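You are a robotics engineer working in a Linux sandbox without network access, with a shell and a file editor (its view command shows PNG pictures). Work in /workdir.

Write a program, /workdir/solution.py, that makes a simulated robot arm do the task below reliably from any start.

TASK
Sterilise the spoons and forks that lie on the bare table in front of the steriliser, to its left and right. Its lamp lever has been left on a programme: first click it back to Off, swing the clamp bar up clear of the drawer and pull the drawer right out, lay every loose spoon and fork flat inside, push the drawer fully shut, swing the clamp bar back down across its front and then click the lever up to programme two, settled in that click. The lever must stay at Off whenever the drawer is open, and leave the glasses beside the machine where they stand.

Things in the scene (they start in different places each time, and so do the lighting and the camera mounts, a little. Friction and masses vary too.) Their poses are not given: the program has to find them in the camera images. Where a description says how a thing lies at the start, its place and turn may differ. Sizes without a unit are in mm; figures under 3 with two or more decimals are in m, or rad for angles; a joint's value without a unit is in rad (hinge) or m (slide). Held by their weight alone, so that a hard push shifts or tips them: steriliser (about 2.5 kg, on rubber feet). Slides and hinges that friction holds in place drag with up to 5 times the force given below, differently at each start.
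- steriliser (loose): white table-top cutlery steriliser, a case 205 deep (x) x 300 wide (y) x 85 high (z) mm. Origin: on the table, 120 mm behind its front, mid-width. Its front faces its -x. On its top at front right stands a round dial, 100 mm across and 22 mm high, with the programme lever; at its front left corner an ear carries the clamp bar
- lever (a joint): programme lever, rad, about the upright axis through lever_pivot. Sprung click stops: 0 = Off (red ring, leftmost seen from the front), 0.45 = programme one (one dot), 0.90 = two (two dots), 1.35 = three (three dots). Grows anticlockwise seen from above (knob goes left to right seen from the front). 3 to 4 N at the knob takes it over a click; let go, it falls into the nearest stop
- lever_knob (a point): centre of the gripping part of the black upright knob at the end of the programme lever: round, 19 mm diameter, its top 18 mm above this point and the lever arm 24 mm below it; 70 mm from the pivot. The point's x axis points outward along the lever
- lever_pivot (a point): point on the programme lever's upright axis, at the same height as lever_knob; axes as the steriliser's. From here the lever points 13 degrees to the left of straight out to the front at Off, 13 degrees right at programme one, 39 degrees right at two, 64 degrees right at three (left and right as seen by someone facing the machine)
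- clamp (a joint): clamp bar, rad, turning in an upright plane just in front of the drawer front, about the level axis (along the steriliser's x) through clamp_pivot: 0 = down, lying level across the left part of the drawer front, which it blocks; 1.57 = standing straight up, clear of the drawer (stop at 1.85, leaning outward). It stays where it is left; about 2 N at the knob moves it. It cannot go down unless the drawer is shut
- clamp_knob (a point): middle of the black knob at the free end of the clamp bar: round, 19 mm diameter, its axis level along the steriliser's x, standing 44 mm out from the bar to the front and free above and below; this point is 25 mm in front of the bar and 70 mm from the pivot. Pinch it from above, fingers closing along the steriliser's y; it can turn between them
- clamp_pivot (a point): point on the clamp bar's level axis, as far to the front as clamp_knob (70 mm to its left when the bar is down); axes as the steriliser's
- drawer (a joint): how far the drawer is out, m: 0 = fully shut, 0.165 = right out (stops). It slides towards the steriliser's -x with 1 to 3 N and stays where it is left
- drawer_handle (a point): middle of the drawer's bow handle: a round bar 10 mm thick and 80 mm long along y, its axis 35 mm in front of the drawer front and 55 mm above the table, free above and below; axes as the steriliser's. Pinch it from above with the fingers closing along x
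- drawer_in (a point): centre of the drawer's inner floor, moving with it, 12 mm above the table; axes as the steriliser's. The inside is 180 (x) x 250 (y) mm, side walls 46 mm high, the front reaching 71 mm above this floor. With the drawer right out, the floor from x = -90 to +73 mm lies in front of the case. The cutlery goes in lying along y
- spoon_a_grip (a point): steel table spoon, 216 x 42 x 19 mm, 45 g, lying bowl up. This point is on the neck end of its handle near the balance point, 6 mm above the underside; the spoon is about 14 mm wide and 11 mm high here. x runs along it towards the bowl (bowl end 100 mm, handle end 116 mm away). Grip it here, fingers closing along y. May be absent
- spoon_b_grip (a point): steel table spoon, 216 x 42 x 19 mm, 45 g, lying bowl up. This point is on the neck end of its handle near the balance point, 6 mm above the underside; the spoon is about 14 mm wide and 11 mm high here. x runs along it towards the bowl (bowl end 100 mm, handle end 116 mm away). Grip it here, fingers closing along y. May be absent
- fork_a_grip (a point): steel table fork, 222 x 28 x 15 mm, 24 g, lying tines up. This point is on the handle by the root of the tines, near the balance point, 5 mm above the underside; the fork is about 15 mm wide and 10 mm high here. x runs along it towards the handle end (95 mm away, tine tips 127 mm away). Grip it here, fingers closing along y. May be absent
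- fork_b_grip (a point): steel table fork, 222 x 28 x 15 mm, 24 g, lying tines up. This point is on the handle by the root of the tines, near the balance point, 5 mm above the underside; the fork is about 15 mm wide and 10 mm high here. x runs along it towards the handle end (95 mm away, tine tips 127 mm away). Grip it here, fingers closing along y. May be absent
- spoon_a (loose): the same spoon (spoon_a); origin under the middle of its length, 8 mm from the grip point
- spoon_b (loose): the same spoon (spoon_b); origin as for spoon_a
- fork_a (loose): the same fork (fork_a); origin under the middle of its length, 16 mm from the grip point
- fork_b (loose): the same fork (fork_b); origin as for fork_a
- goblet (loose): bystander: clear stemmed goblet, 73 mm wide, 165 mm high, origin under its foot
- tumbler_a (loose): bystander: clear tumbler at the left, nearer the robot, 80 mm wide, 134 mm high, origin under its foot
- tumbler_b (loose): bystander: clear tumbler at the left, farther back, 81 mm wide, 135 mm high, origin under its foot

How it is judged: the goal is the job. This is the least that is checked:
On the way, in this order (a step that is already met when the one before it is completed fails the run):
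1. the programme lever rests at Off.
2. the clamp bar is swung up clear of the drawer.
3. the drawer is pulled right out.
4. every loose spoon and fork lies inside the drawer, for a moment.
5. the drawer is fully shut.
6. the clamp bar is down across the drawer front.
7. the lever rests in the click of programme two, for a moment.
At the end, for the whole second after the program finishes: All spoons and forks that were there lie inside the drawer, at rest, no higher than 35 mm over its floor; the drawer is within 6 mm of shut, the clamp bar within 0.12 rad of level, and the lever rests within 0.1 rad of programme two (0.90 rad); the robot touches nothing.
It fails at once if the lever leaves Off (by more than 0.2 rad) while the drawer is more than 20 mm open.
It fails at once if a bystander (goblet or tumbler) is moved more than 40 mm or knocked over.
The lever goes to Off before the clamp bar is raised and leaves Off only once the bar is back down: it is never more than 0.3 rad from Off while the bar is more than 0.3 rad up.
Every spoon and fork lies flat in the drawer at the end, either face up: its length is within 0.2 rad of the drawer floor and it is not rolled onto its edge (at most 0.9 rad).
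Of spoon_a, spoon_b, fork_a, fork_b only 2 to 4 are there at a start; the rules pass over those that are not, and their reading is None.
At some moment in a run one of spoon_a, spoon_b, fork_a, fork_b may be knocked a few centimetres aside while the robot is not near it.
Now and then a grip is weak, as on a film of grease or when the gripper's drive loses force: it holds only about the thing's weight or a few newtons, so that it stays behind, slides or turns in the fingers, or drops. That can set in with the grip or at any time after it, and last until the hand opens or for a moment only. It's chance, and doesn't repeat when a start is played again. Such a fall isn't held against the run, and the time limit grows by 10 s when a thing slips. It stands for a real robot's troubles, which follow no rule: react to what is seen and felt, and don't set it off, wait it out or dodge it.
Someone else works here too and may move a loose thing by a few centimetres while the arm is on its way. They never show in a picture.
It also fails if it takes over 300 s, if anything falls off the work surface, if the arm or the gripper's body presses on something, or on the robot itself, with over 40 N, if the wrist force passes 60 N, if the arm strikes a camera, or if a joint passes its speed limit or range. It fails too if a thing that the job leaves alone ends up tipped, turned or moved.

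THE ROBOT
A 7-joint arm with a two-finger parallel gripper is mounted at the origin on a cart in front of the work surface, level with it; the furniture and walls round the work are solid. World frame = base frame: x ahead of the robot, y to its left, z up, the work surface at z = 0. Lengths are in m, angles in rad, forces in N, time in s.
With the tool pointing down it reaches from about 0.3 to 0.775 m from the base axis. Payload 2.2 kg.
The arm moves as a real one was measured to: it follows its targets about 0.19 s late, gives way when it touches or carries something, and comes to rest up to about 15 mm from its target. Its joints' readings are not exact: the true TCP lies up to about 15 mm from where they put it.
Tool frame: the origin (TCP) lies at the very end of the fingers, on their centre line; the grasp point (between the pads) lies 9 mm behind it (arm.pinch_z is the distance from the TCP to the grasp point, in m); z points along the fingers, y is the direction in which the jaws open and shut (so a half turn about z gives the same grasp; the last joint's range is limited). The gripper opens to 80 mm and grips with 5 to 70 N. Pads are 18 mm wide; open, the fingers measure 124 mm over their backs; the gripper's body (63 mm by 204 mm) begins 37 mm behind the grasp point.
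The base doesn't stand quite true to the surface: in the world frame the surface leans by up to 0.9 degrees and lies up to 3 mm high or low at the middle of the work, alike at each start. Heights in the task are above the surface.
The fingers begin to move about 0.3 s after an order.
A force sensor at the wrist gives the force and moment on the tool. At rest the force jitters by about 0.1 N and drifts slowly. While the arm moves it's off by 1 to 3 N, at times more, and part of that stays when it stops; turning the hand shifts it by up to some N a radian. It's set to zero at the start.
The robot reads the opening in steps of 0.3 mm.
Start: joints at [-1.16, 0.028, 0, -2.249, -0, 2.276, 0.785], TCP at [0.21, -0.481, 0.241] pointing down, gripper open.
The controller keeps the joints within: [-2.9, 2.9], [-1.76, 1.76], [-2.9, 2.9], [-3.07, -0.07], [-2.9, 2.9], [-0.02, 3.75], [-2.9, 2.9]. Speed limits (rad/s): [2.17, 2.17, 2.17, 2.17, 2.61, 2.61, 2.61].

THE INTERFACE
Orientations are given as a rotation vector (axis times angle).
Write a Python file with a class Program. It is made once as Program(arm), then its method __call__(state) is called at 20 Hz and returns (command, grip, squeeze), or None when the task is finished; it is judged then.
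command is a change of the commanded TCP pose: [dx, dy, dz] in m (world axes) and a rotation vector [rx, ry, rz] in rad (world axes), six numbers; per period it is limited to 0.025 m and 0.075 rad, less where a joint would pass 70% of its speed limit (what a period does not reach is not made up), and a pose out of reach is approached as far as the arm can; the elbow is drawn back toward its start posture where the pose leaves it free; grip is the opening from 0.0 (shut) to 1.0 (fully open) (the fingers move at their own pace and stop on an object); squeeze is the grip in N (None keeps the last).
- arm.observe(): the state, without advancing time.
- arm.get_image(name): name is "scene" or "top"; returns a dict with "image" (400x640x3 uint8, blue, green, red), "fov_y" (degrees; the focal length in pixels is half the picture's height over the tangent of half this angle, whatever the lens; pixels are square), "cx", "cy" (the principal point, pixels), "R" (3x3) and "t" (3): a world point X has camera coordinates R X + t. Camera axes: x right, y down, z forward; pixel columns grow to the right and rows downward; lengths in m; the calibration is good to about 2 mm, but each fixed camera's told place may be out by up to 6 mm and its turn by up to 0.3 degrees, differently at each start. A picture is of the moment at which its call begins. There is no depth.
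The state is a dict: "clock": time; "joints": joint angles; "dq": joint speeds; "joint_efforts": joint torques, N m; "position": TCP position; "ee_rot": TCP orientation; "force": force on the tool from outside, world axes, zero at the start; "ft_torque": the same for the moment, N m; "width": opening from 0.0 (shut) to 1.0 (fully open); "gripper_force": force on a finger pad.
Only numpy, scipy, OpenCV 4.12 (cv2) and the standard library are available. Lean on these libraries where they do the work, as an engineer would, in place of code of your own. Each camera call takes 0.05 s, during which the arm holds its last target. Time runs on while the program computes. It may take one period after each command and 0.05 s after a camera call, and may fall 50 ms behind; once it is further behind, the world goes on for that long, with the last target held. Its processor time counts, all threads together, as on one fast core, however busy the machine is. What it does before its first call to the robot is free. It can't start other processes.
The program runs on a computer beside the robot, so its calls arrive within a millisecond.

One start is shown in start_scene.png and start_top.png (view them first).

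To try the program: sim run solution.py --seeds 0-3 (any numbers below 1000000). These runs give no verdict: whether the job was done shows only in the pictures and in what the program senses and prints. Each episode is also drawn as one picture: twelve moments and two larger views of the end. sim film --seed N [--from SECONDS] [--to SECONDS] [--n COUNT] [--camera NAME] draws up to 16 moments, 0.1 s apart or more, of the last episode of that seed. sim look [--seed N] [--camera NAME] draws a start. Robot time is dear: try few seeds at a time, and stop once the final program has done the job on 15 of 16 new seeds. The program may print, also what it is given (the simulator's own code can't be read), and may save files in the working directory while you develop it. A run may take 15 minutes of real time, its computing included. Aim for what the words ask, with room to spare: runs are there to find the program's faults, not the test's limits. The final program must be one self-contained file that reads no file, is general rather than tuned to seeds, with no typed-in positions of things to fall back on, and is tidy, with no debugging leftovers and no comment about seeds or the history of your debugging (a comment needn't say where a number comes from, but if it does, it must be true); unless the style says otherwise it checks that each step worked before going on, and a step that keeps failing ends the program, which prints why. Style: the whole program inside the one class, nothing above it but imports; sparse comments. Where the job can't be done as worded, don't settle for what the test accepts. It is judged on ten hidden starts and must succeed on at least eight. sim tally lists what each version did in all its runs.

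View /workdir/start_scene.png

View /workdir/start_top.png

```bash
cd /workdir; ls -la; sim --help; sim run --help; sim look --help; sim film --help; nproc; python3 -V
```

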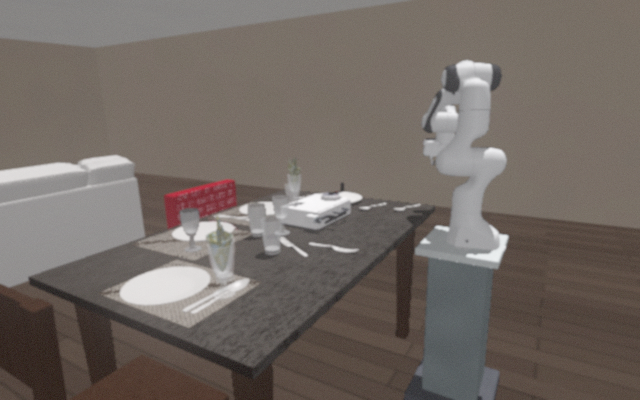

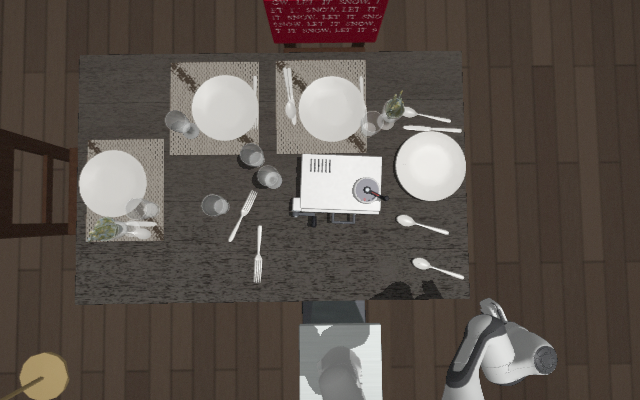

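```text
total 764
drwxr-xr-x  3 agent agent   4096 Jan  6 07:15 .
drwxr-xr-x 23 root  root    4096 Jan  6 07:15 ..
drwxr-xr-x  2 agent agent   4096 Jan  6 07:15 pics
-rw-r--r--  1 agent agent 382340 Jan  1  1970 start_scene.png
-rw-r--r--  1 agent agent 383702 Jan  1  1970 start_top.png
usage: sim [-h] {run,look,film,tally} ...

positional arguments:
  {run,look,film,tally}

options:
  -h, --help            show this help message and exit
usage: sim run [-h] [--seeds SEEDS] [--film] program

positional arguments:
  program

options:
  -h, --help     show this help message and exit
  --seeds SEEDS
  --film
usage: sim look [-h] [--seed SEED] [--camera CAMERA]

options:
  -h, --help       show this help message and exit
  --seed SEED
  --camera CAMERA
usage: sim film [-h] [--seed SEED] [--from START] [--to STOP] [--n N]
                [--camera CAMERA]

options:
  -h, --help       show this help message and exit
  --seed SEED
  --from START
  --to STOP
  --n N
  --camera CAMERA
4
Python 3.13.15
```

```bash
cd /workdir; for s in 1 2 3; do sim look --seed $s; done; sim look --seed 1 --camera top;  ls -la pics; sim tally; python3 -c "import cv2,scipy,numpy;print(cv2.__version__,scipy.__version__,numpy.__version__)"; pip list 2>/dev/null
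```

```bash
cd /workdir; python3 -c "
import cv2
a=cv2.imread('start_top.png');cv2.imwrite('/tmp/a.png',cv2.resize(a[130:310,190:480],None,fx=5,fy=5,interpolation=cv2.INTER_CUBIC))
a=cv2.imread('start_scene.png');cv2.imwrite('/tmp/b.png',cv2.resize(a[160:280,230:440],None,fx=7,fy=7,interpolation=cv2.INTER_CUBIC))"
```

View /tmp/a.png

View /tmp/b.png

```text
picture: /workdir/pics/look_1.png
picture: /workdir/pics/look_2.png
picture: /workdir/pics/look_3.png
picture: /workdir/pics/look_4.png
total 1532
drwxr-xr-x 2 agent agent   4096 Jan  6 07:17 .
drwxr-xr-x 3 agent agent   4096 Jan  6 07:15 ..
-rw-r--r-- 1 agent agent 386416 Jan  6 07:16 look_1.png
-rw-r--r-- 1 agent agent 392824 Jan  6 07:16 look_2.png
-rw-r--r-- 1 agent agent 392820 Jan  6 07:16 look_3.png
-rw-r--r-- 1 agent agent 383669 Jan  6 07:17 look_4.png
no runs yet
4.12.0 1.16.1 2.3.5
```

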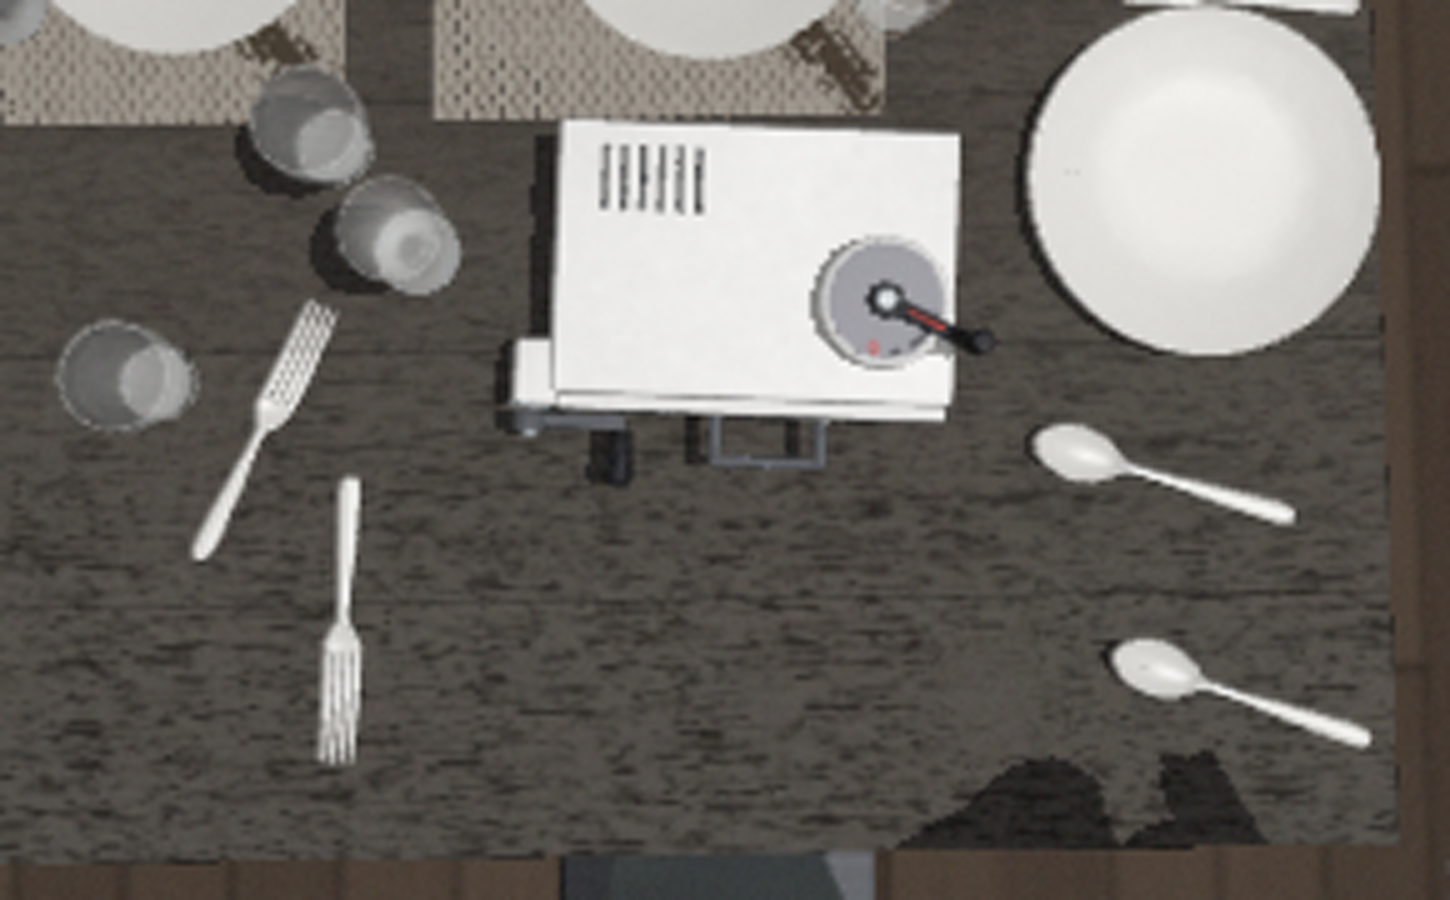

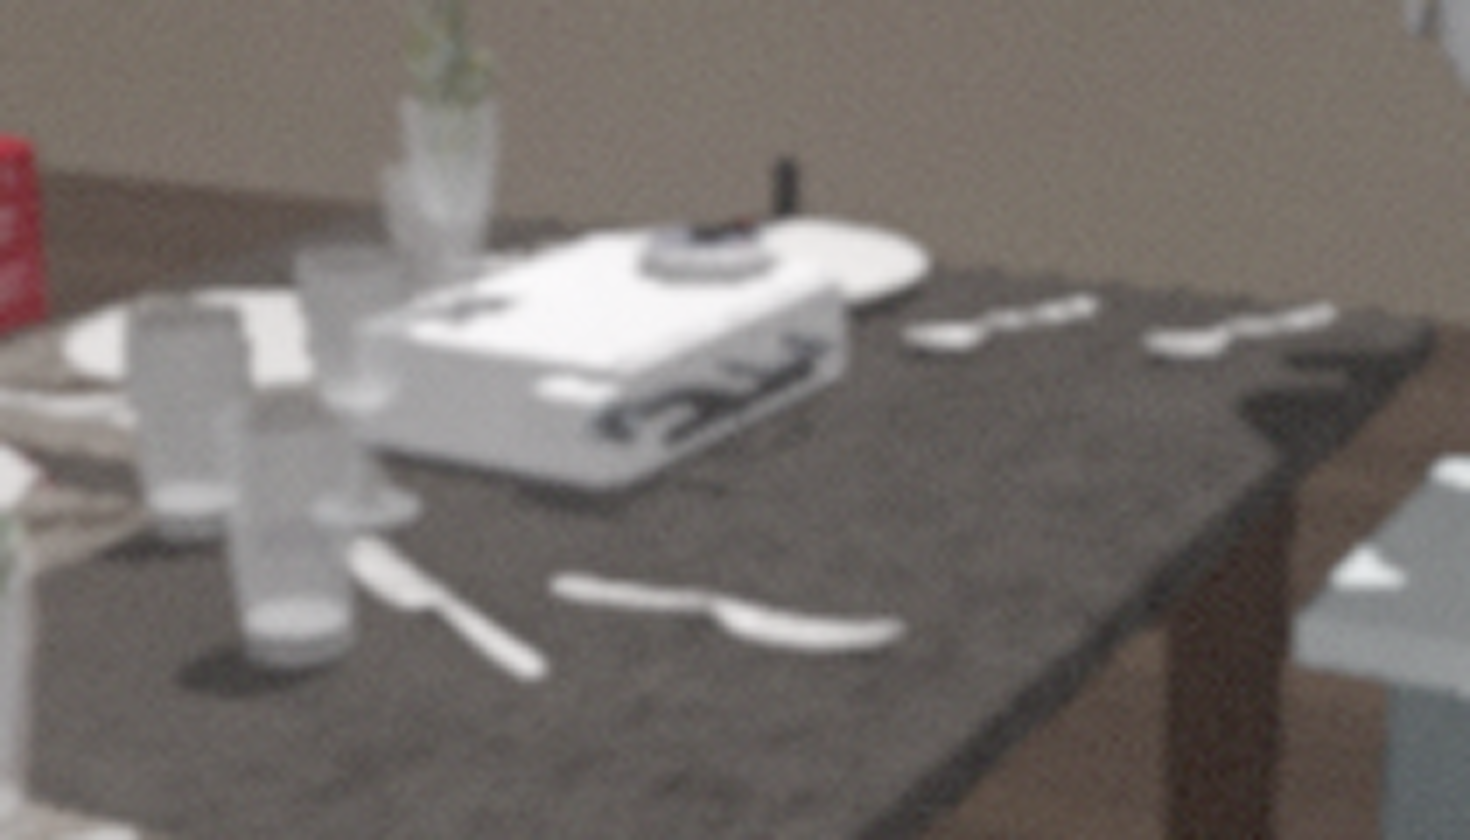

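```bash
cd /workdir; mkdir -p dev data; cat > dev/cap.py <<'E'
import numpy as np, pickle, time, os
class Program:
    def __init__(s, arm):
        s.arm=arm
    def __call__(s, st):
        d={'st':st,'top':[s.arm.get_image('top') for _ in range(3)],'scene':[s.arm.get_image('scene') for _ in range(3)]}
        n=len([f for f in os.listdir('/workdir/data') if f.startswith('cap')])
        pickle.dump(d,open('/workdir/data/cap_%02d_%d.pkl'%(n,os.getpid()),'wb'))
        np.set_printoptions(precision=4,suppress=True)
        if n==0: print(st, s.arm.pinch_z,[a for a in dir(s.arm) if a[0]!='_'])
        for k in('top','scene'):
            c=d[k][0]; print(k,c['fov_y'],c['cx'],c['cy'],-np.array(c['R']).T@c['t'],np.array(c['R'])[2], list(c))
        return None
E
time sim run dev/cap.py --seeds 0-7; ls data pics
```

```text
seed 0: ran (1.6 s)
  peaks (forces smoothed over 0.04 s; joint_speed as a share of its limit): {'wrist_N': 0.06, 'joint_speed': 0.0}
  printed:
    top 57.39612313342679 321.32349444851326 202.41270835873476 [0.5513 0.0733 1.4183] [ 0.0602  0.0124 -0.9981] ['image', 'fov_y', 'cx', 'cy', 'R', 't']
    scene 53.51789859006103 316.83877627651145 199.7000450836061 [-0.2577  1.5604  0.5658] [ 0.4759 -0.8394 -0.2624] ['image', 'fov_y', 'cx', 'cy', 'R', 't']
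seed 1: ran (1.6 s)
  peaks (forces smoothed over 0.04 s; joint_speed as a share of its limit): {'wrist_N': 0.06, 'joint_speed': 0.0}
  printed:
    {'clock': 0.0, 'joints': array([-1.16  ,  0.0267,  0.0001, -2.2481,  0.    ,  2.2765,  0.7854]), 'dq': array([-0.0025,  0.0012,  0.0029,  0.003 ,  0.0019,  0.0014,  0.0008]), 'joint_efforts': array([ -0.212 , -28.604 ,  -0.1535,  20.7997,   0.4861,   2.2296,
            -0.0343]), 'position': array([ 0.2098, -0.4817,  0.242 ]), 'ee_rot': array([ 2.6271, -1.7211,  0.0022]), 'force': array([0., 0., 0.]), 'ft_torque': array([ 0.0028, -0.0065,  0.0019]), 'gripper_force': 0.0, 'width': 0.9994285714285716} 0.0088 ['PlanningError', 'get_image', 'observe', 'pinch_z']
    top 57.39612313342679 321.32349444851326 202.41270835873476 [0.5511 0.0627 1.4137] [ 0.0356  0.0072 -0.9993] ['image', 'fov_y', 'cx', 'cy', 'R', 't']
    scene 53.51789859006103 316.83877627651145 199.7000450836061 [-0.2416  1.5787  0.5688] [ 0.4923 -0.8291 -0.2651] ['image', 'fov_y', 'cx', 'cy', 'R', 't']
seed 2: ran (1.6 s)
  peaks (forces smoothed over 0.04 s; joint_speed as a share of its limit): {'wrist_N': 0.06, 'joint_speed': 0.0}
  printed:
    top 57.39612313342679 321.32349444851326 202.41270835873476 [0.5373 0.0548 1.4425] [ 0.0578  0.0166 -0.9982] ['image', 'fov_y', 'cx', 'cy', 'R', 't']
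    scene 53.51789859006103 316.83877627651145 199.7000450836061 [-0.2624  1.56    0.5744] [ 0.4852 -0.8322 -0.2683] ['image', 'fov_y', 'cx', 'cy', 'R', 't']
seed 3: ran (1.6 s)
  peaks (forces smoothed over 0.04 s; joint_speed as a share of its limit): {'wrist_N': 0.06, 'joint_speed': 0.0}
  printed:
    top 57.39612313342679 321.32349444851326 202.41270835873476 [0.5526 0.0544 1.4374] [ 0.0435  0.0162 -0.9989] ['image', 'fov_y', 'cx', 'cy', 'R', 't']
    scene 53.51789859006103 316.83877627651145 199.7000450836061 [-0.2529  1.5716  0.5789] [ 0.4883 -0.8336 -0.2583] ['image', 'fov_y', 'cx', 'cy', 'R', 't']
seed 4: ran (1.6 s)
  peaks (forces smoothed over 0.04 s; joint_speed as a share of its limit): {'wrist_N': 0.06, 'joint_speed': 0.0}
  printed:
    top 57.39612313342679 321.32349444851326 202.41270835873476 [0.5532 0.061  1.4103] [ 0.0623  0.0052 -0.998 ] ['image', 'fov_y', 'cx', 'cy', 'R', 't']
    scene 53.51789859006103 316.83877627651145 199.7000450836061 [-0.2464  1.5822  0.5905] [ 0.4839 -0.8315 -0.2728] ['image', 'fov_y', 'cx', 'cy', 'R', 't']
seed 5: ran (1.6 s)
  peaks (forces smoothed over 0.04 s; joint_speed as a share of its limit): {'wrist_N': 0.06, 'joint_speed': 0.0}
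  printed:
    top 57.39612313342679 321.32349444851326 202.41270835873476 [0.5276 0.0607 1.4403] [ 0.0684  0.0098 -0.9976] ['image', 'fov_y', 'cx', 'cy', 'R', 't']
    scene 53.51789859006103 316.83877627651145 199.7000450836061 [-0.2508  1.588   0.5675] [ 0.4977 -0.8321 -0.2449] ['image', 'fov_y', 'cx', 'cy', 'R', 't']
seed 6: ran (1.6 s)
  peaks (forces smoothed over 0.04 s; joint_speed as a share of its limit): {'wrist_N': 0.06, 'joint_speed': 0.0}
  printed:
    top 57.39612313342679 321.32349444851326 202.41270835873476 [0.5354 0.042  1.4409] [ 0.0553  0.0183 -0.9983] ['image', 'fov_y', 'cx', 'cy', 'R', 't']
    scene 53.51789859006103 316.83877627651145 199.7000450836061 [-0.24    1.5879  0.5916] [ 0.485  -0.8347 -0.2608] ['image', 'fov_y', 'cx', 'cy', 'R', 't']
seed 7: ran (1.6 s)
  peaks (forces smoothed over 0.04 s; joint_speed as a share of its limit): {'wrist_N': 0.06, 'joint_speed': 0.0}
  printed:
    top 57.39612313342679 321.32349444851326 202.41270835873476 [0.5524 0.0717 1.4106] [ 0.0418 -0.0136 -0.999 ] ['image', 'fov_y', 'cx', 'cy', 'R', 't']
    scene 53.51789859006103 316.83877627651145 199.7000450836061 [-0.2717  1.5671  0.5629] [ 0.4952 -0.8336 -0.2446] ['image', 'fov_y', 'cx', 'cy', 'R', 't']
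8 run
data:
cap_00_974.pkl
cap_01_971.pkl
cap_02_973.pkl
cap_03_975.pkl
cap_04_1010.pkl
cap_05_1007.pkl
cap_06_1004.pkl
cap_07_1013.pkl

pics:
look_1.png
look_2.png
look_3.png
look_4.png

real	1m18.716s
user	0m0.111s
sys	0m0.027s
```

```bash
cd /workdir; cat > dev/v.py <<'E'
import pickle,glob,cv2,numpy as np
def proj(c,X):
    f=200/np.tan(np.radians(c['fov_y'])/2);P=X@np.array(c['R']).T+c['t']
    return np.stack([f*P[...,0]/P[...,2]+c['cx'],f*P[...,1]/P[...,2]+c['cy']],-1)
def ortho(c,z=0,res=0.0015,x=(0.15,0.95),y=(-0.6,0.65),img=None):
    X,Y=np.meshgrid(np.arange(x[1],x[0],-res),np.arange(y[1],y[0],-res),indexing='ij')
    uv=proj(c,np.stack([X,Y,X*0+z],-1)).astype(np.float32)
    return cv2.remap(c['image'] if img is None else img,uv[...,0],uv[...,1],cv2.INTER_CUBIC)
caps=[pickle.load(open(f,'rb')) for f in sorted(glob.glob('/workdir/data/cap*'))]
if __name__=='__main__':
    o=[]
    for d in caps:
        a=ortho(d['top'][0])
        for x in np.arange(.2,.95,.1): cv2.putText(a,'%.1f'%x,(0,int((.95-x)/.0015)),0,.4,(0,255,255))
        for y in np.arange(-.5,.65,.1): cv2.putText(a,'|%.1f'%y,(int((.65-y)/.0015),525),0,.4,(0,255,255))
        o.append(a)
    for k in (0,1): cv2.imwrite('/tmp/o%d.png'%k,np.vstack([np.hstack(o[4*k:4*k+2]),np.hstack(o[4*k+2:4*k+4])]))
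    print(np.std(caps[0]['top'][0]['image'].astype(float)-caps[0]['top'][1]['image']),np.std(caps[0]['scene'][0]['image'].astype(float)-caps[0]['scene'][1]['image']))
E
python3 dev/v.py
```

View /tmp/o0.png

View /tmp/o1.png

```text
1.893746367985733 3.1334078296046313
```

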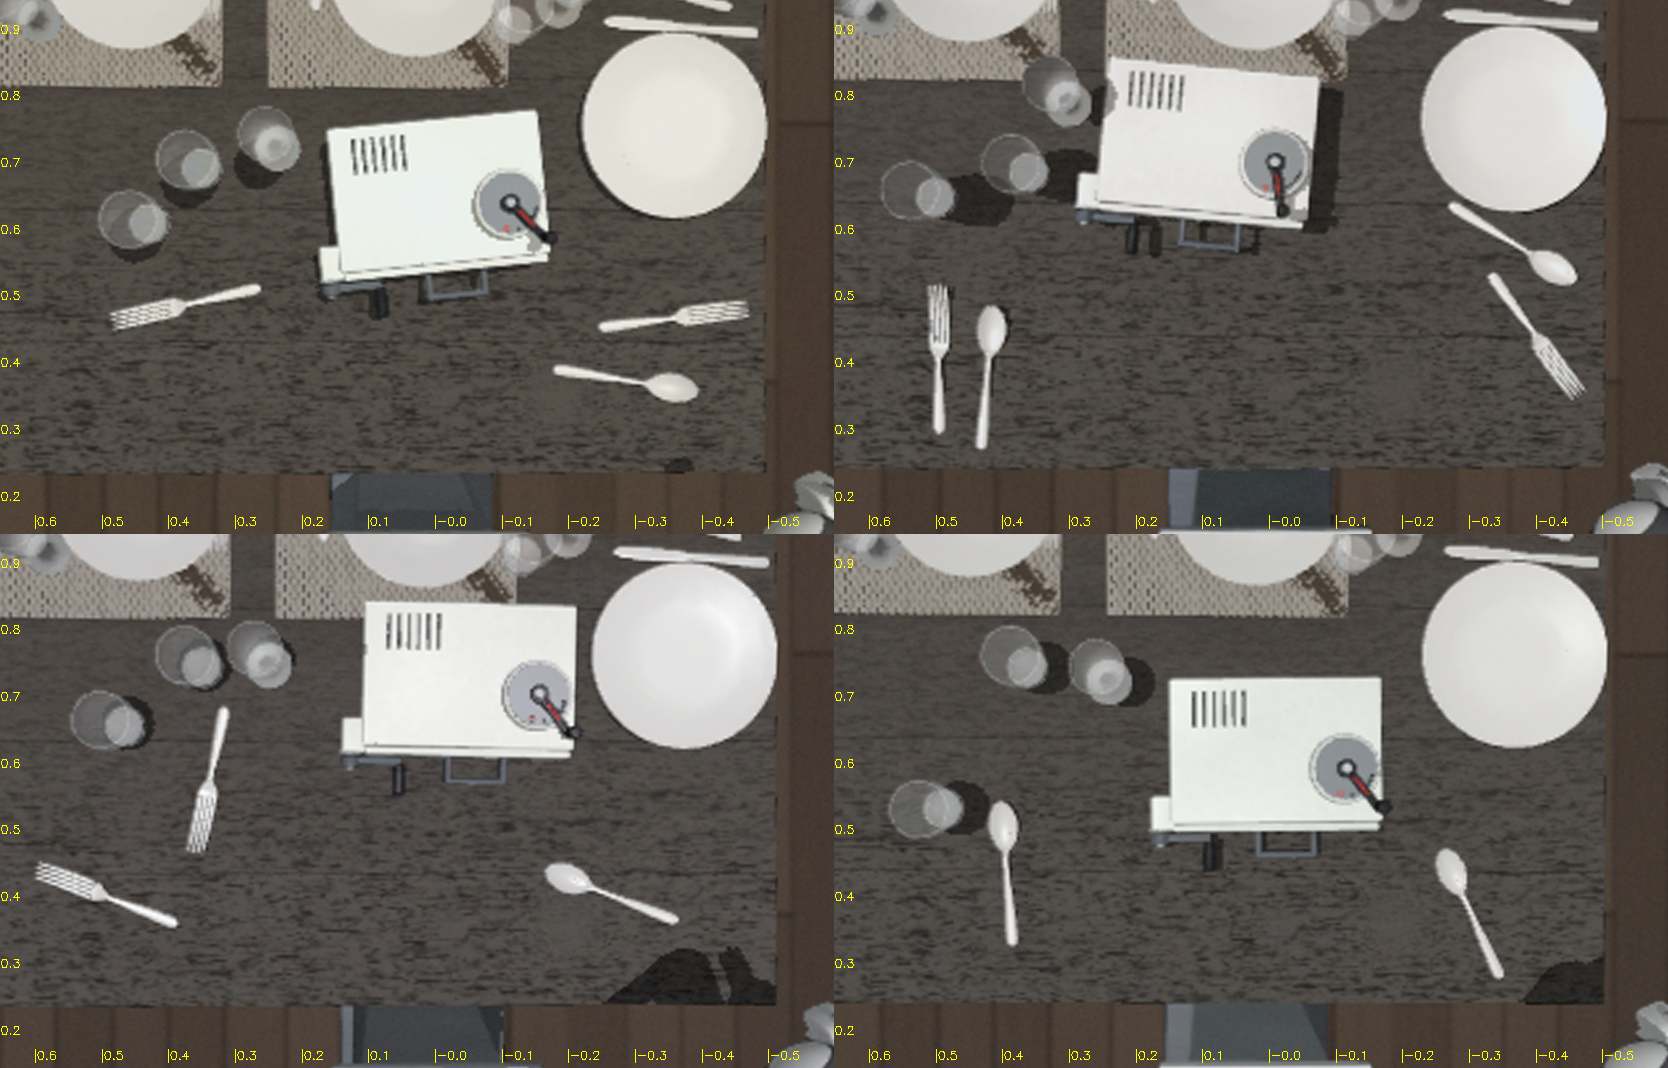

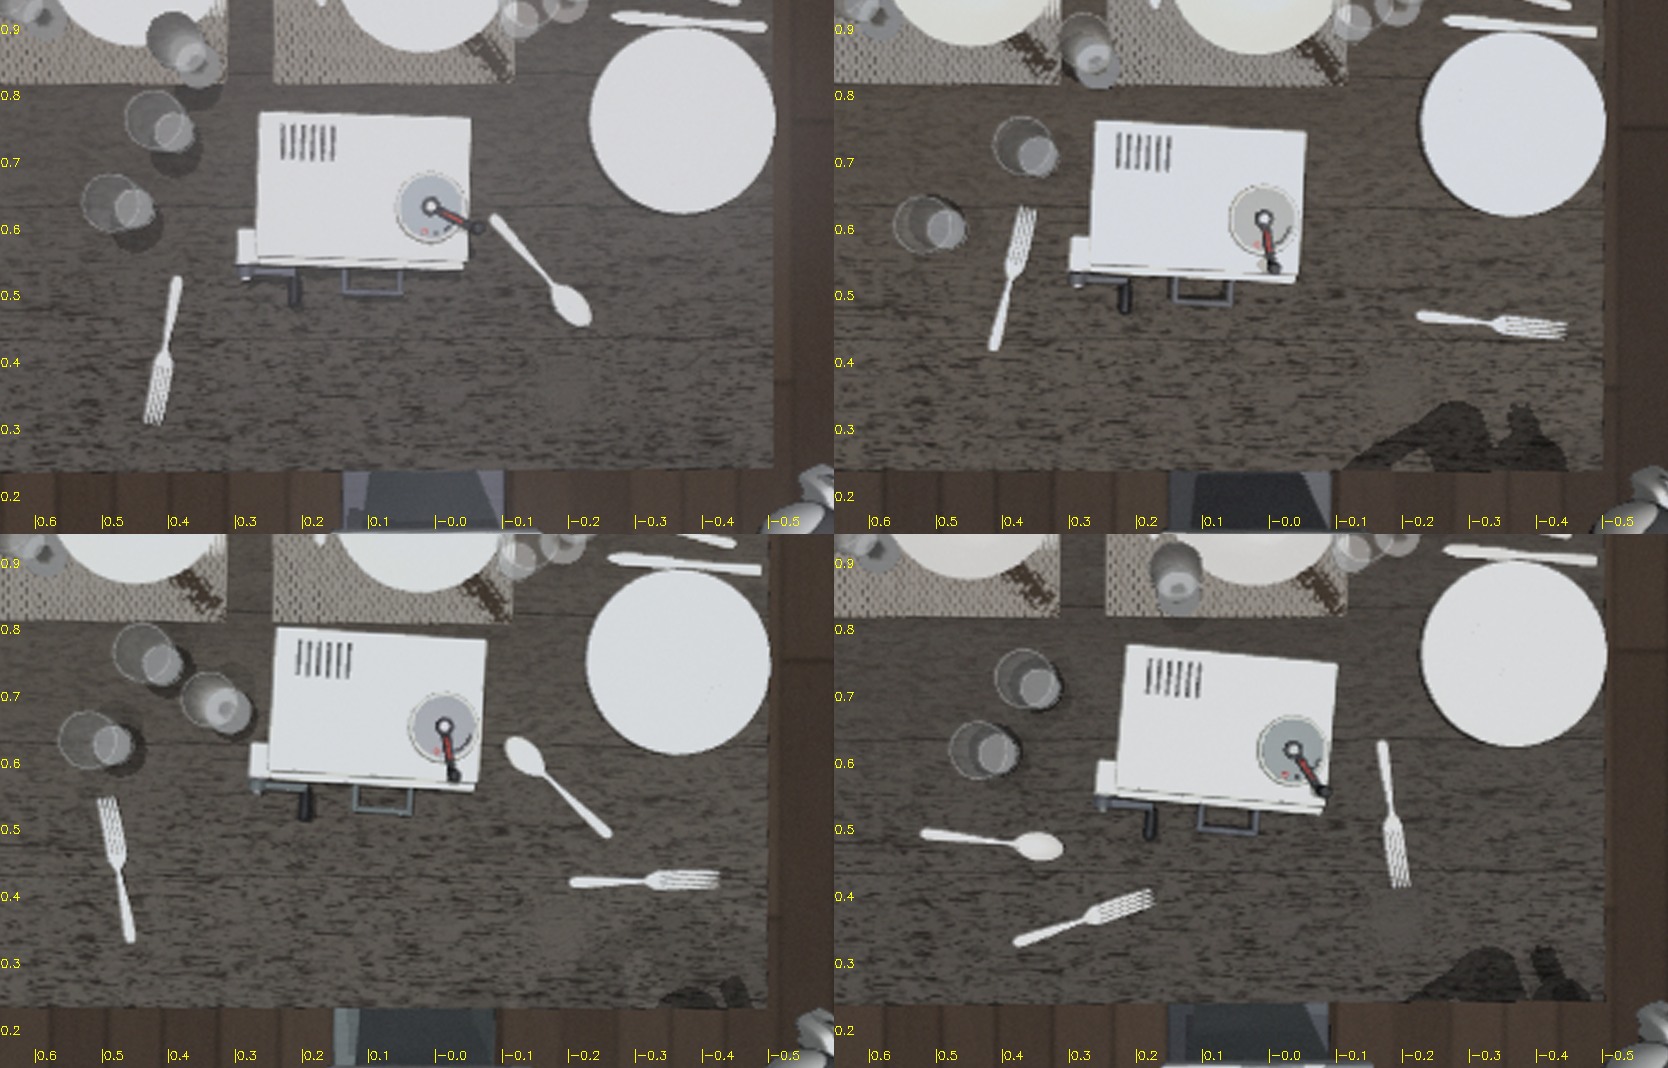

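```bash
cd /workdir; cat > dev/fit.py <<'E'
import sys; sys.path.insert(0,'/workdir/dev')
from v import *
from scipy.optimize import least_squares
from scipy.ndimage import map_coordinates
def rot(a): return np.array([[np.cos(a),-np.sin(a)],[np.sin(a),np.cos(a)]])
def W(p,P):
    P=np.array(P,float); o=P.copy(); o[...,:2]=P[...,:2]@rot(p[2]).T+p[:2]; return o
def coarse(c,g):
    res=.004; o=ortho(c,.085,res,img=g).astype(np.float32); best=(-9,)
    for a in np.arange(-.4,.41,.04):
        X,Y=np.meshgrid(np.arange(.2,-.2001,-res),np.arange(.2,-.2001,-res),indexing='ij')
        L=np.stack([X,Y],-1)@rot(a)
        d=np.maximum(np.abs(L[...,0]+.0225)-.1075,np.abs(L[...,1])-.15)
        T=((d<0)&(d>-.03))/((d<0)&(d>-.03)).sum()-((d>0)&(d<.02))/((d>0)&(d<.02)).sum()
        r=cv2.matchTemplate(o,T.astype(np.float32),cv2.TM_CCORR);_,m,_,l=cv2.minMaxLoc(r)
        if m>best[0]: best=(m,.95-(l[1]+50)*res,.65-(l[0]+50)*res,a)
    return np.array(best[1:])
def fine(c,g,p):
    for it in range(3):
        pts=[];ns=[];sid=[]
        for y in np.linspace(-.14,.14,40): pts.append((.085,y));ns.append((1,0));sid.append(0)
        for x in np.linspace(-.11,.075,30): pts.append((x,-.15));ns.append((0,-1));sid.append(1)
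        for x in np.linspace(-.06,.075,24): pts.append((x,.15));ns.append((0,1));sid.append(2)
        pts=np.array(pts);ns=np.array(ns);sid=np.array(sid);s=np.arange(-.014,.0141,.0005)
        P=pts[:,None]+ns[:,None]*s[:,None];P=np.concatenate([P,P[...,:1]*0+.085],-1)
        uv=proj(c,W(p,P));v=map_coordinates(g,[uv[...,1],uv[...,0]],order=1)
        hi=v[:,:8].mean(1);lo=v[:,-12:-4].mean(1)
        e=s[0]+np.clip((v-lo[:,None])/(hi-lo)[:,None],0,1).sum(1)*.0005-.00025
        A=np.c_[ns,pts[:,0]*ns[:,1]-pts[:,1]*ns[:,0]]
        r=least_squares(lambda d:A@d-e,np.zeros(3),loss='cauchy',f_scale=.001)
        p=p+np.r_[rot(p[2])@r.x[:2],r.x[2]]
    return p,[np.median(e[sid==k]) for k in range(3)],np.std(r.fun)
def local(c,p,z,res=.0005,img=None):
    X,Y=np.meshgrid(np.arange(.1,-.22,-res),np.arange(.22,-.2,-res),indexing='ij')
    uv=proj(c,W(p,np.stack([X,Y,X*0+z],-1))).astype(np.float32)
    return cv2.remap(img,uv[...,0],uv[...,1],cv2.INTER_CUBIC)
def grid(a):
    a=a.copy()
    for x in np.arange(-.2,.1,.02): r=int(round((.1-x)/.0005));a[r,::6]=(0,255,255);cv2.putText(a,'%d'%round(x*1000),(0,r),0,.35,(0,255,0))
    for y in np.arange(-.18,.21,.02): r=int(round((.22-y)/.0005));a[::6,r]=(0,255,255);cv2.putText(a,'%d'%round(y*1000),(r-10,630),0,.35,(0,255,0))
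    return a
poses=[]
for d in caps:
    c=d['top'][0];im=np.mean([k['image'] for k in d['top']],0).astype(np.float32);g=im.mean(2)
    p=coarse(c,g);p,e,s=fine(c,g,p);poses.append(p);d['im']=im
    if __name__=='__main__':print(p.round(4),np.round(e,4),round(s,4))
if __name__=='__main__':
    o=[grid(np.mean([local(d['top'][0],p,z,img=d['im']) for d,p in zip(caps,poses)],0).clip(0,255).astype(np.uint8)) for z in(.085,.055,.11,.15)]
    cv2.imwrite('/tmp/a.png',np.vstack([np.hstack(o[:2]),np.hstack(o[2:])]))
E
python3 dev/fit.py
```

View /tmp/a.png

```text
[ 0.6738 -0.002   0.0934] [-0.     -0.0015 -0.0006] 0.0017
[ 0.7466  0.0865 -0.0981] [-0.0001 -0.0002 -0.0005] 0.0012
[ 0.7445 -0.0474 -0.0236] [ 0.     -0.0009 -0.0006] 0.0009
[ 0.6388 -0.0069  0.0093] [-0.0001 -0.0011 -0.0004] 0.0014
[ 0.68    0.1017 -0.0281] [ 0.     -0.0005 -0.0003] 0.0009
[ 0.6637  0.1023 -0.0574] [ 0.0001 -0.0013 -0.001 ] 0.0008
[ 0.7022  0.0823 -0.0631] [ 0.     -0.0015 -0.0011] 0.0009
[ 0.6737  0.0615 -0.0908] [ 0.     -0.001  -0.0005] 0.0014
```

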